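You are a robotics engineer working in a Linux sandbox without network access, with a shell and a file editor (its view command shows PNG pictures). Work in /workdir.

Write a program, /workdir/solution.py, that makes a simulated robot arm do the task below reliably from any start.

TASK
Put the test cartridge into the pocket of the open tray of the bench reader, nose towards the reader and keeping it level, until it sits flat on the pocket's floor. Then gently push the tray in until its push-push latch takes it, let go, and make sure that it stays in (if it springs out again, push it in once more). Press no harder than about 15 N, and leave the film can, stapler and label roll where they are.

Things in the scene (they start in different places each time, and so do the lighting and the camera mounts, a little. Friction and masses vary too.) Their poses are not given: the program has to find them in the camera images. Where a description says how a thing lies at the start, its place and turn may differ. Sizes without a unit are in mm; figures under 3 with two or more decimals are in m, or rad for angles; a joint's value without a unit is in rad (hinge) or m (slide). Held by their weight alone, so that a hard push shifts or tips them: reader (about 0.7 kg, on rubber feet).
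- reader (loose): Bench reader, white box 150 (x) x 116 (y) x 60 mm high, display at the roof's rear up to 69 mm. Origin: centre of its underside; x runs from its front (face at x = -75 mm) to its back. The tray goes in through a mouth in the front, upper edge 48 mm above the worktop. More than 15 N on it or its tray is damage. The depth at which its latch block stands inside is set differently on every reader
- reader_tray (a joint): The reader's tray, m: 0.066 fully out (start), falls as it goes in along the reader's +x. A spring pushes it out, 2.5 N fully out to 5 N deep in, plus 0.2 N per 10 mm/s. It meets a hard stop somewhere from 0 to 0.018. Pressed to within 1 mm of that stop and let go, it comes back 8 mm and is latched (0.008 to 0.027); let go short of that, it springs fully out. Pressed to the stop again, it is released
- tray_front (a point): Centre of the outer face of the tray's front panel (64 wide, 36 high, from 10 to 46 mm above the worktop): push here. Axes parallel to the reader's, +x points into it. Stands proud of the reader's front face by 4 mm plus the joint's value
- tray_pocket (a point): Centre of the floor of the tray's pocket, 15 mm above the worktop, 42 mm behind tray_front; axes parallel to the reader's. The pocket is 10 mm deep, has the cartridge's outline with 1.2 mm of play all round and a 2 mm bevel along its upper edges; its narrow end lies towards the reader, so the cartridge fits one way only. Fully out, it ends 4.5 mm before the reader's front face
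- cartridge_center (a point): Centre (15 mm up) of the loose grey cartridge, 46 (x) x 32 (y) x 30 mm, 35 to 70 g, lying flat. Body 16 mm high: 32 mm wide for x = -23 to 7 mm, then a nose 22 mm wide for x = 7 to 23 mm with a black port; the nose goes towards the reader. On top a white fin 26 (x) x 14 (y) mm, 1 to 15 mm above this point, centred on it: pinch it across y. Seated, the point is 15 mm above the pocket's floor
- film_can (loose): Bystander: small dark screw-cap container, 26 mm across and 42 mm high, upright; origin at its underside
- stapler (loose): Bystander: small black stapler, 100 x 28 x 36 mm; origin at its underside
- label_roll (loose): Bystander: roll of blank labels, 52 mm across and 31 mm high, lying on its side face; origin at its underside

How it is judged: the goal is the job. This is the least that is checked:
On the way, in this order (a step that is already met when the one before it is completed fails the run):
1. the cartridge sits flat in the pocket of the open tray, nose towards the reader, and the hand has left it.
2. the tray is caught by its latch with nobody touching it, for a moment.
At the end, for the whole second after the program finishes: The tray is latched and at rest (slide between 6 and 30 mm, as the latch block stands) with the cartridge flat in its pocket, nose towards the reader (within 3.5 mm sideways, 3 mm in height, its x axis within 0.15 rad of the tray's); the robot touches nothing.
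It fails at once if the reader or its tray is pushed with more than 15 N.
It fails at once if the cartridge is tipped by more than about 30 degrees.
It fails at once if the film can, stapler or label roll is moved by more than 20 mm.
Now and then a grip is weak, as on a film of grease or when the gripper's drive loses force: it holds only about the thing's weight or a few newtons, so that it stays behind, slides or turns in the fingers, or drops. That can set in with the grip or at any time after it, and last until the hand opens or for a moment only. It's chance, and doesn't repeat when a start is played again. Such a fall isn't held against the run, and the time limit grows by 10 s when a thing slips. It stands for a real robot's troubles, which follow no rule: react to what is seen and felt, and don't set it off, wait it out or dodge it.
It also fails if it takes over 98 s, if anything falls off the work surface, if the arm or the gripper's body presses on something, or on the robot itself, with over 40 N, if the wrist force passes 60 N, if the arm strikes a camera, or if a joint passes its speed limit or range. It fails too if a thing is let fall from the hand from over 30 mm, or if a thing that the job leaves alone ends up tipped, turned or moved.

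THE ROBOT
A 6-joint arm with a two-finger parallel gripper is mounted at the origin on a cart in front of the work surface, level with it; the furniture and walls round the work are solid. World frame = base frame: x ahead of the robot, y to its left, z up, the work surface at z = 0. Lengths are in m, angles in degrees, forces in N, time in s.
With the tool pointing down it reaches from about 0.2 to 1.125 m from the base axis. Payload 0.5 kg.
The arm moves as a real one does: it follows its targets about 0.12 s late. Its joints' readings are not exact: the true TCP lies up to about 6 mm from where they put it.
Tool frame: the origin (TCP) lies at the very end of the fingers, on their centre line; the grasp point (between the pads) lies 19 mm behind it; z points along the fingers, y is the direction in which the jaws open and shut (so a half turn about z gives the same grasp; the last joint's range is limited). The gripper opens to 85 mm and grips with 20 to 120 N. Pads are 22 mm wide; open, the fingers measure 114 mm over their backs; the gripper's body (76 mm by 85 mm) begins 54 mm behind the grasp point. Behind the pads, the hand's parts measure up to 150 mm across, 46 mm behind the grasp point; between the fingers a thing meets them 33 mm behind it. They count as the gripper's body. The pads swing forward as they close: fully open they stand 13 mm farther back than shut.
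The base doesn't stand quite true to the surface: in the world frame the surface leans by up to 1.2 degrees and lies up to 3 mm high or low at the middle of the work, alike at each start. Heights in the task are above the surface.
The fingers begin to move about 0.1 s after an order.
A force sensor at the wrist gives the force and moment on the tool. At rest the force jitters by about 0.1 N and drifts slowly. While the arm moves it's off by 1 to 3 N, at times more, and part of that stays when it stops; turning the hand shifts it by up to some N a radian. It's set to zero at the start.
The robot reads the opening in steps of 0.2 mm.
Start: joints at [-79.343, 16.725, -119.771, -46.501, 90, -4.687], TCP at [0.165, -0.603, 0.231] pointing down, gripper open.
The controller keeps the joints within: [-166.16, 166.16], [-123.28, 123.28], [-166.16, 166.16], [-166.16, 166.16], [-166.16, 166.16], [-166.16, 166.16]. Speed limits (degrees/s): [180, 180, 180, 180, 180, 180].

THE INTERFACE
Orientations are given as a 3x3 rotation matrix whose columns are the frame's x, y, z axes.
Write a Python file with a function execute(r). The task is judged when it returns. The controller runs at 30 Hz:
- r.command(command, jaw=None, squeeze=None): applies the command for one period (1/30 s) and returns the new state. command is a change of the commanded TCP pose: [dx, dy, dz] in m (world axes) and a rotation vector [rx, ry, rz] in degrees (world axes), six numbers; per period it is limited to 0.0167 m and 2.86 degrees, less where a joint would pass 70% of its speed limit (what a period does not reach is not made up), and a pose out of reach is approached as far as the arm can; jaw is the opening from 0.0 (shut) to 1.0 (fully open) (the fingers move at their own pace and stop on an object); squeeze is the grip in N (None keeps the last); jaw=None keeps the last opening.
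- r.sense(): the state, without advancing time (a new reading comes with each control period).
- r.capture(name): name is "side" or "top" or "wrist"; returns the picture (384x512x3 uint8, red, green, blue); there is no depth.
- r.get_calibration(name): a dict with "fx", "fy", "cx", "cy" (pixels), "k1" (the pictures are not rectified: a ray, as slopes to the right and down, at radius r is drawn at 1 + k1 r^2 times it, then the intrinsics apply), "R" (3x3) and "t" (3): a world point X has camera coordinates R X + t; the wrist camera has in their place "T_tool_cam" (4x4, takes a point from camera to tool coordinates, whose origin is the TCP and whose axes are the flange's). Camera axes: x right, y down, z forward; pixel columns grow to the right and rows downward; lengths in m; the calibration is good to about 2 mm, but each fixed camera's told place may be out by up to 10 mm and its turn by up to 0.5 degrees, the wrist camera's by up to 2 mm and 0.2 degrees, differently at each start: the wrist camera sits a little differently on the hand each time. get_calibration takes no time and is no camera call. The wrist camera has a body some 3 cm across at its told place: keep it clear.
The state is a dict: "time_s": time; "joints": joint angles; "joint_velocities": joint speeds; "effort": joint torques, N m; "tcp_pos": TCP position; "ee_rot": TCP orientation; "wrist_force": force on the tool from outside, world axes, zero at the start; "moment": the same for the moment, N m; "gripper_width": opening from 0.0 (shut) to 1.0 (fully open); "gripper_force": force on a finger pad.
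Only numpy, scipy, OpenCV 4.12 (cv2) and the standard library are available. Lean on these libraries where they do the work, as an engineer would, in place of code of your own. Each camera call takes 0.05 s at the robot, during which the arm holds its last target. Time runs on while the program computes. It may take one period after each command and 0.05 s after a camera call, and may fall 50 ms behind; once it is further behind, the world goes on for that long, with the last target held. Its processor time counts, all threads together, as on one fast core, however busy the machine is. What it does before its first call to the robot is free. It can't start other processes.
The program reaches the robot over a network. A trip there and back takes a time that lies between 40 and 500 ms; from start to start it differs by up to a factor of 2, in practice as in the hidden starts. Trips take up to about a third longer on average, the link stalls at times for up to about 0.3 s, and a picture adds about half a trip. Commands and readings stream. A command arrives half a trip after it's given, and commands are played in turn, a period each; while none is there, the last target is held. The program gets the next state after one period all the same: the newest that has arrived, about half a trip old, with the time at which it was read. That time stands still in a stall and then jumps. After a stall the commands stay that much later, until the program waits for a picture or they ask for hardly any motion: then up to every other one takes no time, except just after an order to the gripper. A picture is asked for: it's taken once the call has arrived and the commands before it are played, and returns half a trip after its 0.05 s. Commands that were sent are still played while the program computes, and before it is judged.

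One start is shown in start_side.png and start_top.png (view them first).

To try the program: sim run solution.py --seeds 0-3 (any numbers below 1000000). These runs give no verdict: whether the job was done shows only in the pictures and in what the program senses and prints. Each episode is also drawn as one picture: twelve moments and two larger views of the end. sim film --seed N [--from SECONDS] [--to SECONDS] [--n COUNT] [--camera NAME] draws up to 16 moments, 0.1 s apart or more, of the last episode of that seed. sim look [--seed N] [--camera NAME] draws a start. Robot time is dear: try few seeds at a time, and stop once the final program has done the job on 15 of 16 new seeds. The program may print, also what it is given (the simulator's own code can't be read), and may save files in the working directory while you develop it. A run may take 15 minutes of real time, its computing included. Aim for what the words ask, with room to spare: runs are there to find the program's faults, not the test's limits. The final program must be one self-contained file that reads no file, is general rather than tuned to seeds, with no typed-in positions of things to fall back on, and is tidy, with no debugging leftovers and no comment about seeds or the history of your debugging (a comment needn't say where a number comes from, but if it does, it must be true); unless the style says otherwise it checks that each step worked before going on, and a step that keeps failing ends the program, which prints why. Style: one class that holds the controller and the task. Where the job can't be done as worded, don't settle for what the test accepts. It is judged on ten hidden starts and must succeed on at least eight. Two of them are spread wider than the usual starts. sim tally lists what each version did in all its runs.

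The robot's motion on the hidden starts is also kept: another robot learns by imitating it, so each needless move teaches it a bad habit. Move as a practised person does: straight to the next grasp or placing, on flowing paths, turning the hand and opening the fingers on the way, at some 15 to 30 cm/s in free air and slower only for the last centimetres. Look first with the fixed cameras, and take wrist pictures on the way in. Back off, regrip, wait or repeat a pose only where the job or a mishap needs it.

View /workdir/start_side.png

View /workdir/start_top.png

```bash
cd /workdir; ls -la; sim --help; sim run --help; sim look --help; sim film --help; nproc; python3 -c "import cv2,scipy,numpy;print(cv2.__version__,scipy.__version__,numpy.__version__)"
```

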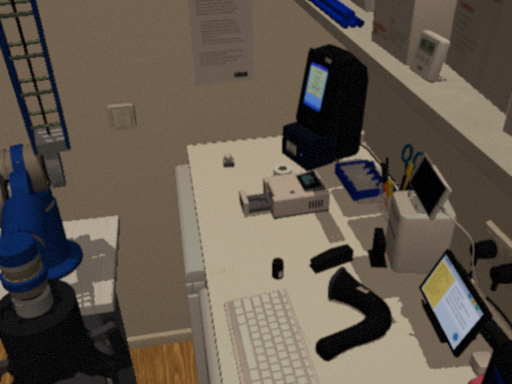

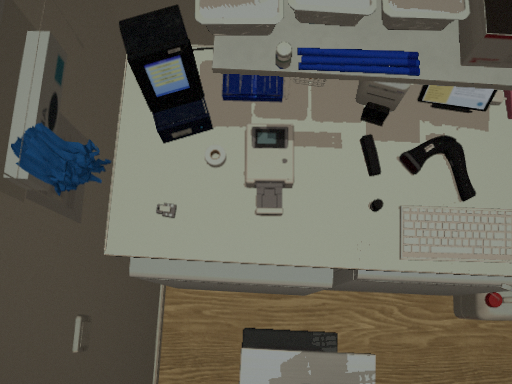

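```text
total 608
drwxr-xr-x  3 agent agent   4096 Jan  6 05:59 .
drwxr-xr-x 23 root  root    4096 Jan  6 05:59 ..
drwxr-xr-x  2 agent agent   4096 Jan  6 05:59 pics
-rw-r--r--  1 agent agent 337423 Jan  1  1970 start_side.png
-rw-r--r--  1 agent agent 269538 Jan  1  1970 start_top.png
usage: sim [-h] {run,look,film,tally} ...

positional arguments:
  {run,look,film,tally}

options:
  -h, --help            show this help message and exit
usage: sim run [-h] [--seeds SEEDS] [--film] program

positional arguments:
  program

options:
  -h, --help     show this help message and exit
  --seeds SEEDS
  --film
usage: sim look [-h] [--seed SEED] [--camera CAMERA]

options:
  -h, --help       show this help message and exit
  --seed SEED
  --camera CAMERA
usage: sim film [-h] [--seed SEED] [--from START] [--to STOP] [--n N]
                [--camera CAMERA]

options:
  -h, --help       show this help message and exit
  --seed SEED
  --from START
  --to STOP
  --n N
  --camera CAMERA
4
4.12.0 1.16.1 2.3.5
```

```bash
cd /workdir; for s in 0 1 2 3 4 5; do sim look --seed $s --camera top; done; sim look --seed 0 --camera wrist; sim look --seed 0; ls pics; sim tally
```

```text
picture: /workdir/pics/look_1.png
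picture: /workdir/pics/look_2.png
picture: /workdir/pics/look_3.png
picture: /workdir/pics/look_4.png
picture: /workdir/pics/look_5.png
picture: /workdir/pics/look_6.png
picture: /workdir/pics/look_7.png
picture: /workdir/pics/look_8.png
look_1.png
look_2.png
look_3.png
look_4.png
look_5.png
look_6.png
look_7.png
look_8.png
no runs yet
```

```bash
cd /workdir; mkdir -p dev; cat > dev/cap.py <<'E'
import numpy as np, cv2, pickle, time, os
def execute(r):
    s=r.sense(); print(s)
    d={}
    for n in ("top","side","wrist"):
        d[n]=(r.capture(n), r.get_calibration(n)); print(r.sense()['time_s'])
    d['s']=s
    i=0
    while os.path.exists(f'/workdir/dev/cap{i}.pkl'): i+=1
    pickle.dump(d,open(f'/workdir/dev/cap{i}.pkl','wb'))
    if i<2:
        for n in ("top","side","wrist"): print(n,d[n][1])
E
sim run dev/cap.py --seeds 0-1; python3 -c "
import cv2,numpy as np
im=[cv2.imread(f'pics/look_{i}.png') for i in range(1,9)]
print([i.shape for i in im])
cv2.imwrite('dev/m.png',np.vstack([np.hstack(im[0:3]),np.hstack(im[3:6])]))"; ls dev
```

View /workdir/dev/m.png

View /workdir/pics/look_7.png

```text
seed 0: ran (2.44 s)
  peaks (forces smoothed over 0.04 s; joint_speed as a share of its limit): {'wrist_N': 0.05, 'joint_speed': 0.0}
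  printed:
    {'time_s': 0.0, 'joints': array([ -79.34273366,   16.76873554, -119.85015151,  -46.47069173,
             90.0003029 ,   -4.68712429]), 'joint_velocities': array([ 0.0209464 ,  0.00340852, -0.10275251, -0.043268  , -0.06749911,
           -0.03306001]), 'effort': array([-9.99959603e-02, -1.69243514e+01,  9.44957320e+00, -1.82262531e+00,
           -1.23146688e-02,  2.04833528e-02]), 'tcp_pos': array([ 0.16524127, -0.60189088,  0.23014169]), 'ee_rot': array([[ 2.64619657e-01, -9.64352743e-01, -4.73134379e-04],
           [-9.64349415e-01, -2.64619992e-01,  2.54285662e-03],
           [-2.57741157e-03, -2.16622986e-04, -9.99996655e-01]]), 'wrist_force': array([0., 0., 0.]), 'moment': array([-3.38280137e-05, -4.75970960e-04,  2.87919784e-04]), 'gripper_force': 0.0, 'gripper_width': 1.0000936768149882}
    0.2667
    0.65
    1.0417
    top {'fx': 564.9904519184716, 'fy': 564.9904519184716, 'cx': 256.0065077226066, 'cy': 190.9269053821424, 'k1': -0.10799408240435504, 'R': array([[-2.60373690e-04, -9.99829126e-01, -1.84837984e-02],
           [-9.81908333e-01,  3.75565061e-03, -1.89319624e-01],
           [ 1.89356693e-01,  1.81001019e-02, -9.81741529e-01]]), 't': array([0.14224396, 0.52062584, 1.26633479])}
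    side {'fx': 511.36809475852095, 'fy': 511.36809475852095, 'cx': 252.30531338960031, 'cy': 191.01761704975067, 'k1': -0.017115277418324963, 'R': array([[ 0.98143149, -0.18996199, -0.02658341],
           [-0.11993852, -0.49960104, -0.85791232],
           [ 0.14968963,  0.84517054, -0.51310795]]), 't': array([-0.46519627,  0.16297236,  1.16137236])}
    wrist {'fx': 406.9170510291509, 'fy': 406.9170510291509, 'cx': 251.3001024594192, 'cy': 190.601916471594, 'k1': -0.10961652050159257, 'T_tool_cam': array([[-9.74615474e-04, -9.51964166e-01, -3.06207897e-01,
             7.84713417e-02],
           [ 9.99999459e-01, -1.03885436e-03,  4.68217062e-05,
            -1.81542284e-02],
           [-3.62677995e-04, -3.06207686e-01,  9.51964664e-01,
            -1.42885287e-01],
           [ 0.00000000e+00,  0.00000000e+00,  0.00000000e+00,
             1.00000000e+00]])}
seed 1: ran (2.78 s)
  peaks (forces smoothed over 0.04 s; joint_speed as a share of its limit): {'wrist_N': 0.05, 'joint_speed': 0.0}
  printed:
    {'time_s': 0.0, 'joints': array([ -79.34257868,   16.76887758, -119.85036765,  -46.470846  ,
             90.00034668,   -4.68671435]), 'joint_velocities': array([-0.01519707,  0.02888715, -0.09504373, -0.02369046,  0.03307689,
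            0.01254475]), 'effort': array([ -0.0888918 , -16.99149818,   9.47491674,  -1.81502086,
             0.04426964,   0.0476855 ]), 'tcp_pos': array([ 0.16524277, -0.60188891,  0.2301388 ]), 'ee_rot': array([[ 2.64615364e-01, -9.64353921e-01, -4.73048465e-04],
           [-9.64350583e-01, -2.64615698e-01,  2.54649406e-03],
           [-2.58089759e-03, -2.17656892e-04, -9.99996646e-01]]), 'wrist_force': array([0., 0., 0.]), 'moment': array([0.00551677, 0.00367764, 0.00207878]), 'gripper_force': 0.0, 'gripper_width': 1.0000936768149882}
    0.325
    0.825
    1.325
    top {'fx': 564.9904519184716, 'fy': 564.9904519184716, 'cx': 256.0065077226066, 'cy': 190.9269053821424, 'k1': -0.10799408240435504, 'R': array([[-0.01890975, -0.99962845, -0.019631  ],
           [-0.98601517,  0.02189669, -0.16521086],
           [ 0.16557933,  0.01623237, -0.98606288]]), 't': array([0.13955539, 0.48100541, 1.27208067])}
    side {'fx': 511.36809475852095, 'fy': 511.36809475852095, 'cx': 252.30531338960031, 'cy': 191.01761704975067, 'k1': -0.017115277418324963, 'R': array([[ 0.98468901, -0.17377013, -0.01383829],
           [-0.10576198, -0.53243165, -0.83983983],
           [ 0.13857113,  0.82844462, -0.54265787]]), 't': array([-0.47576805,  0.13717936,  1.17664147])}
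    wrist {'fx': 406.9170510291509, 'fy': 406.9170510291509, 'cx': 251.3001024594192, 'cy': 190.601916471594, 'k1': -0.10961652050159257, 'T_tool_cam': array([[-9.74615474e-04, -9.51964166e-01, -3.06207897e-01,
             7.84712570e-02],
           [ 9.99999459e-01, -1.03885436e-03,  4.68217062e-05,
            -1.81536489e-02],
           [-3.62677995e-04, -3.06207686e-01,  9.51964664e-01,
            -1.42884870e-01],
           [ 0.00000000e+00,  0.00000000e+00,  0.00000000e+00,
             1.00000000e+00]])}
2 run
[(384, 512, 3), (384, 512, 3), (384, 512, 3), (384, 512, 3), (384, 512, 3), (384, 512, 3), (384, 512, 3), (384, 512, 3)]
cap.py
cap0.pkl
cap1.pkl
m.png
```

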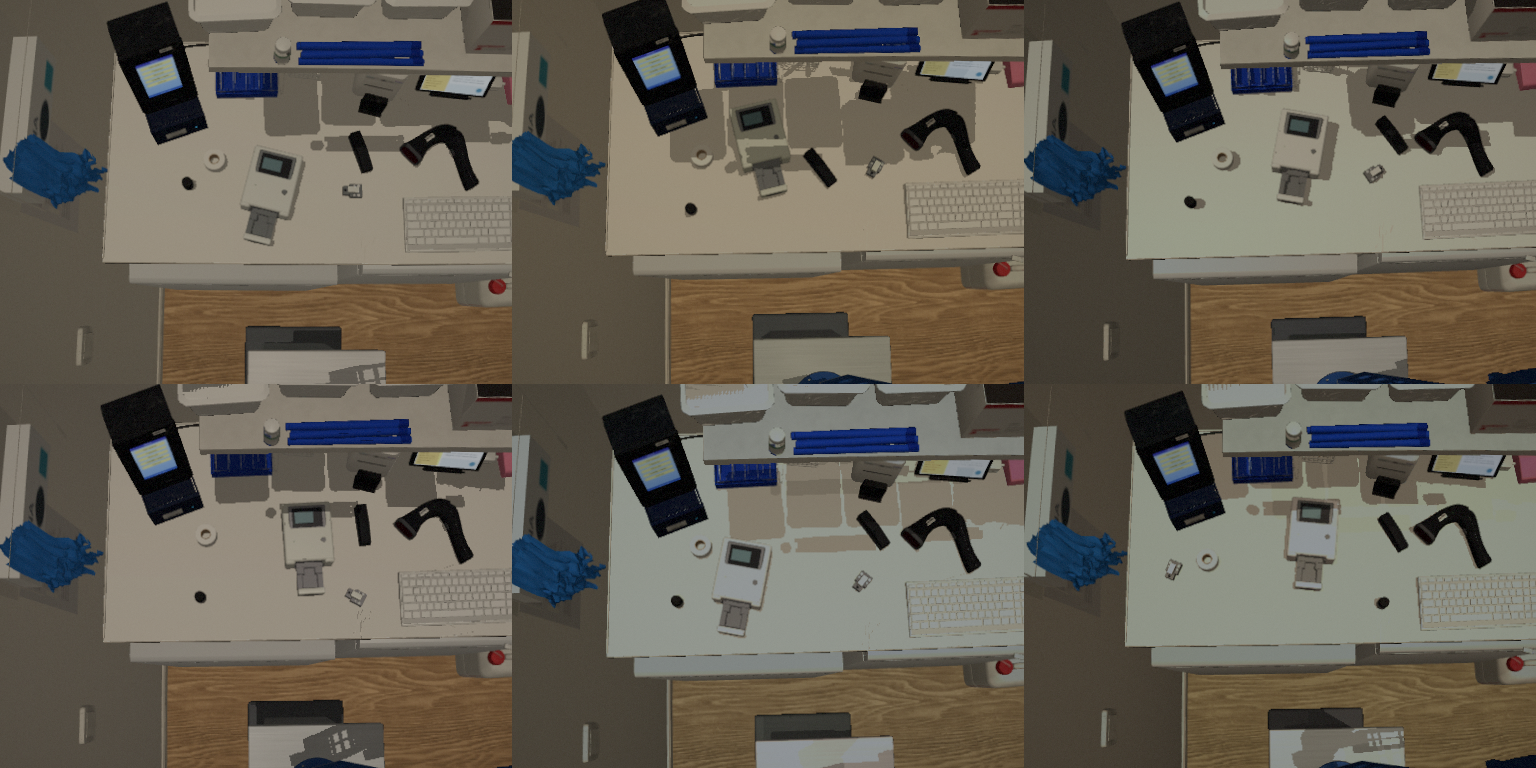

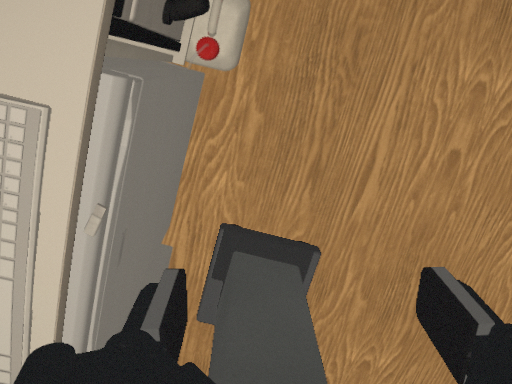

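```bash
cd /workdir; sim run dev/cap.py --seeds 2-9 | grep ran; cat > dev/u.py <<'E'
import numpy as np, cv2, pickle
def proj(c,X):
    P=X@c['R'].T+c['t']; q=P[...,:2]/P[...,2:]; q=q*(1+c['k1']*(q**2).sum(-1,keepdims=True))
    return q*[c['fx'],c['fy']]+[c['cx'],c['cy']]
def ortho(im,c,z,x0,x1,y0,y1,res):
    xs=np.arange(x1,x0,-res); ys=np.arange(y1,y0,-res)
    X=np.stack([*np.meshgrid(xs,ys,indexing='ij'),np.full((len(xs),len(ys)),z)],-1)
    p=proj(c,X).astype(np.float32)
    return cv2.remap(im,p[...,0],p[...,1],cv2.INTER_CUBIC)
E
cd dev; python3 -c "
from u import *
rows=[]
for i in [0,1,2]:
    d=pickle.load(open(f'cap{i}.pkl','rb'))
    for n in ('top','side'): print(-d[n][1]['R'].T@d[n][1]['t'])
    rows.append(np.hstack([ortho(*d[n],0.015,0.3,0.8,-0.3,0.55,0.001) for n in ('top','side')]))
cv2.imwrite('m.png',cv2.convertScaleAbs(np.vstack(rows)[...,::-1],alpha=1.4))
"
```

View /workdir/dev/m.png

```text
seed 2: ran (2.38 s)
seed 3: ran (3.15 s)
seed 4: ran (2.75 s)
seed 5: ran (2.67 s)
seed 6: ran (3.01 s)
seed 7: ran (2.39 s)
seed 8: ran (2.78 s)
seed 9: ran (2.44 s)
[0.27145492 0.11734358 1.34440735]
[ 0.30225952 -0.98850616  0.72335888]
[0.26628733 0.10832224 1.33655845]
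[ 0.31994339 -0.98441793  0.74713863]
[0.25605177 0.09820192 1.36969118]
[ 0.32613085 -0.98691947  0.7428835 ]
```

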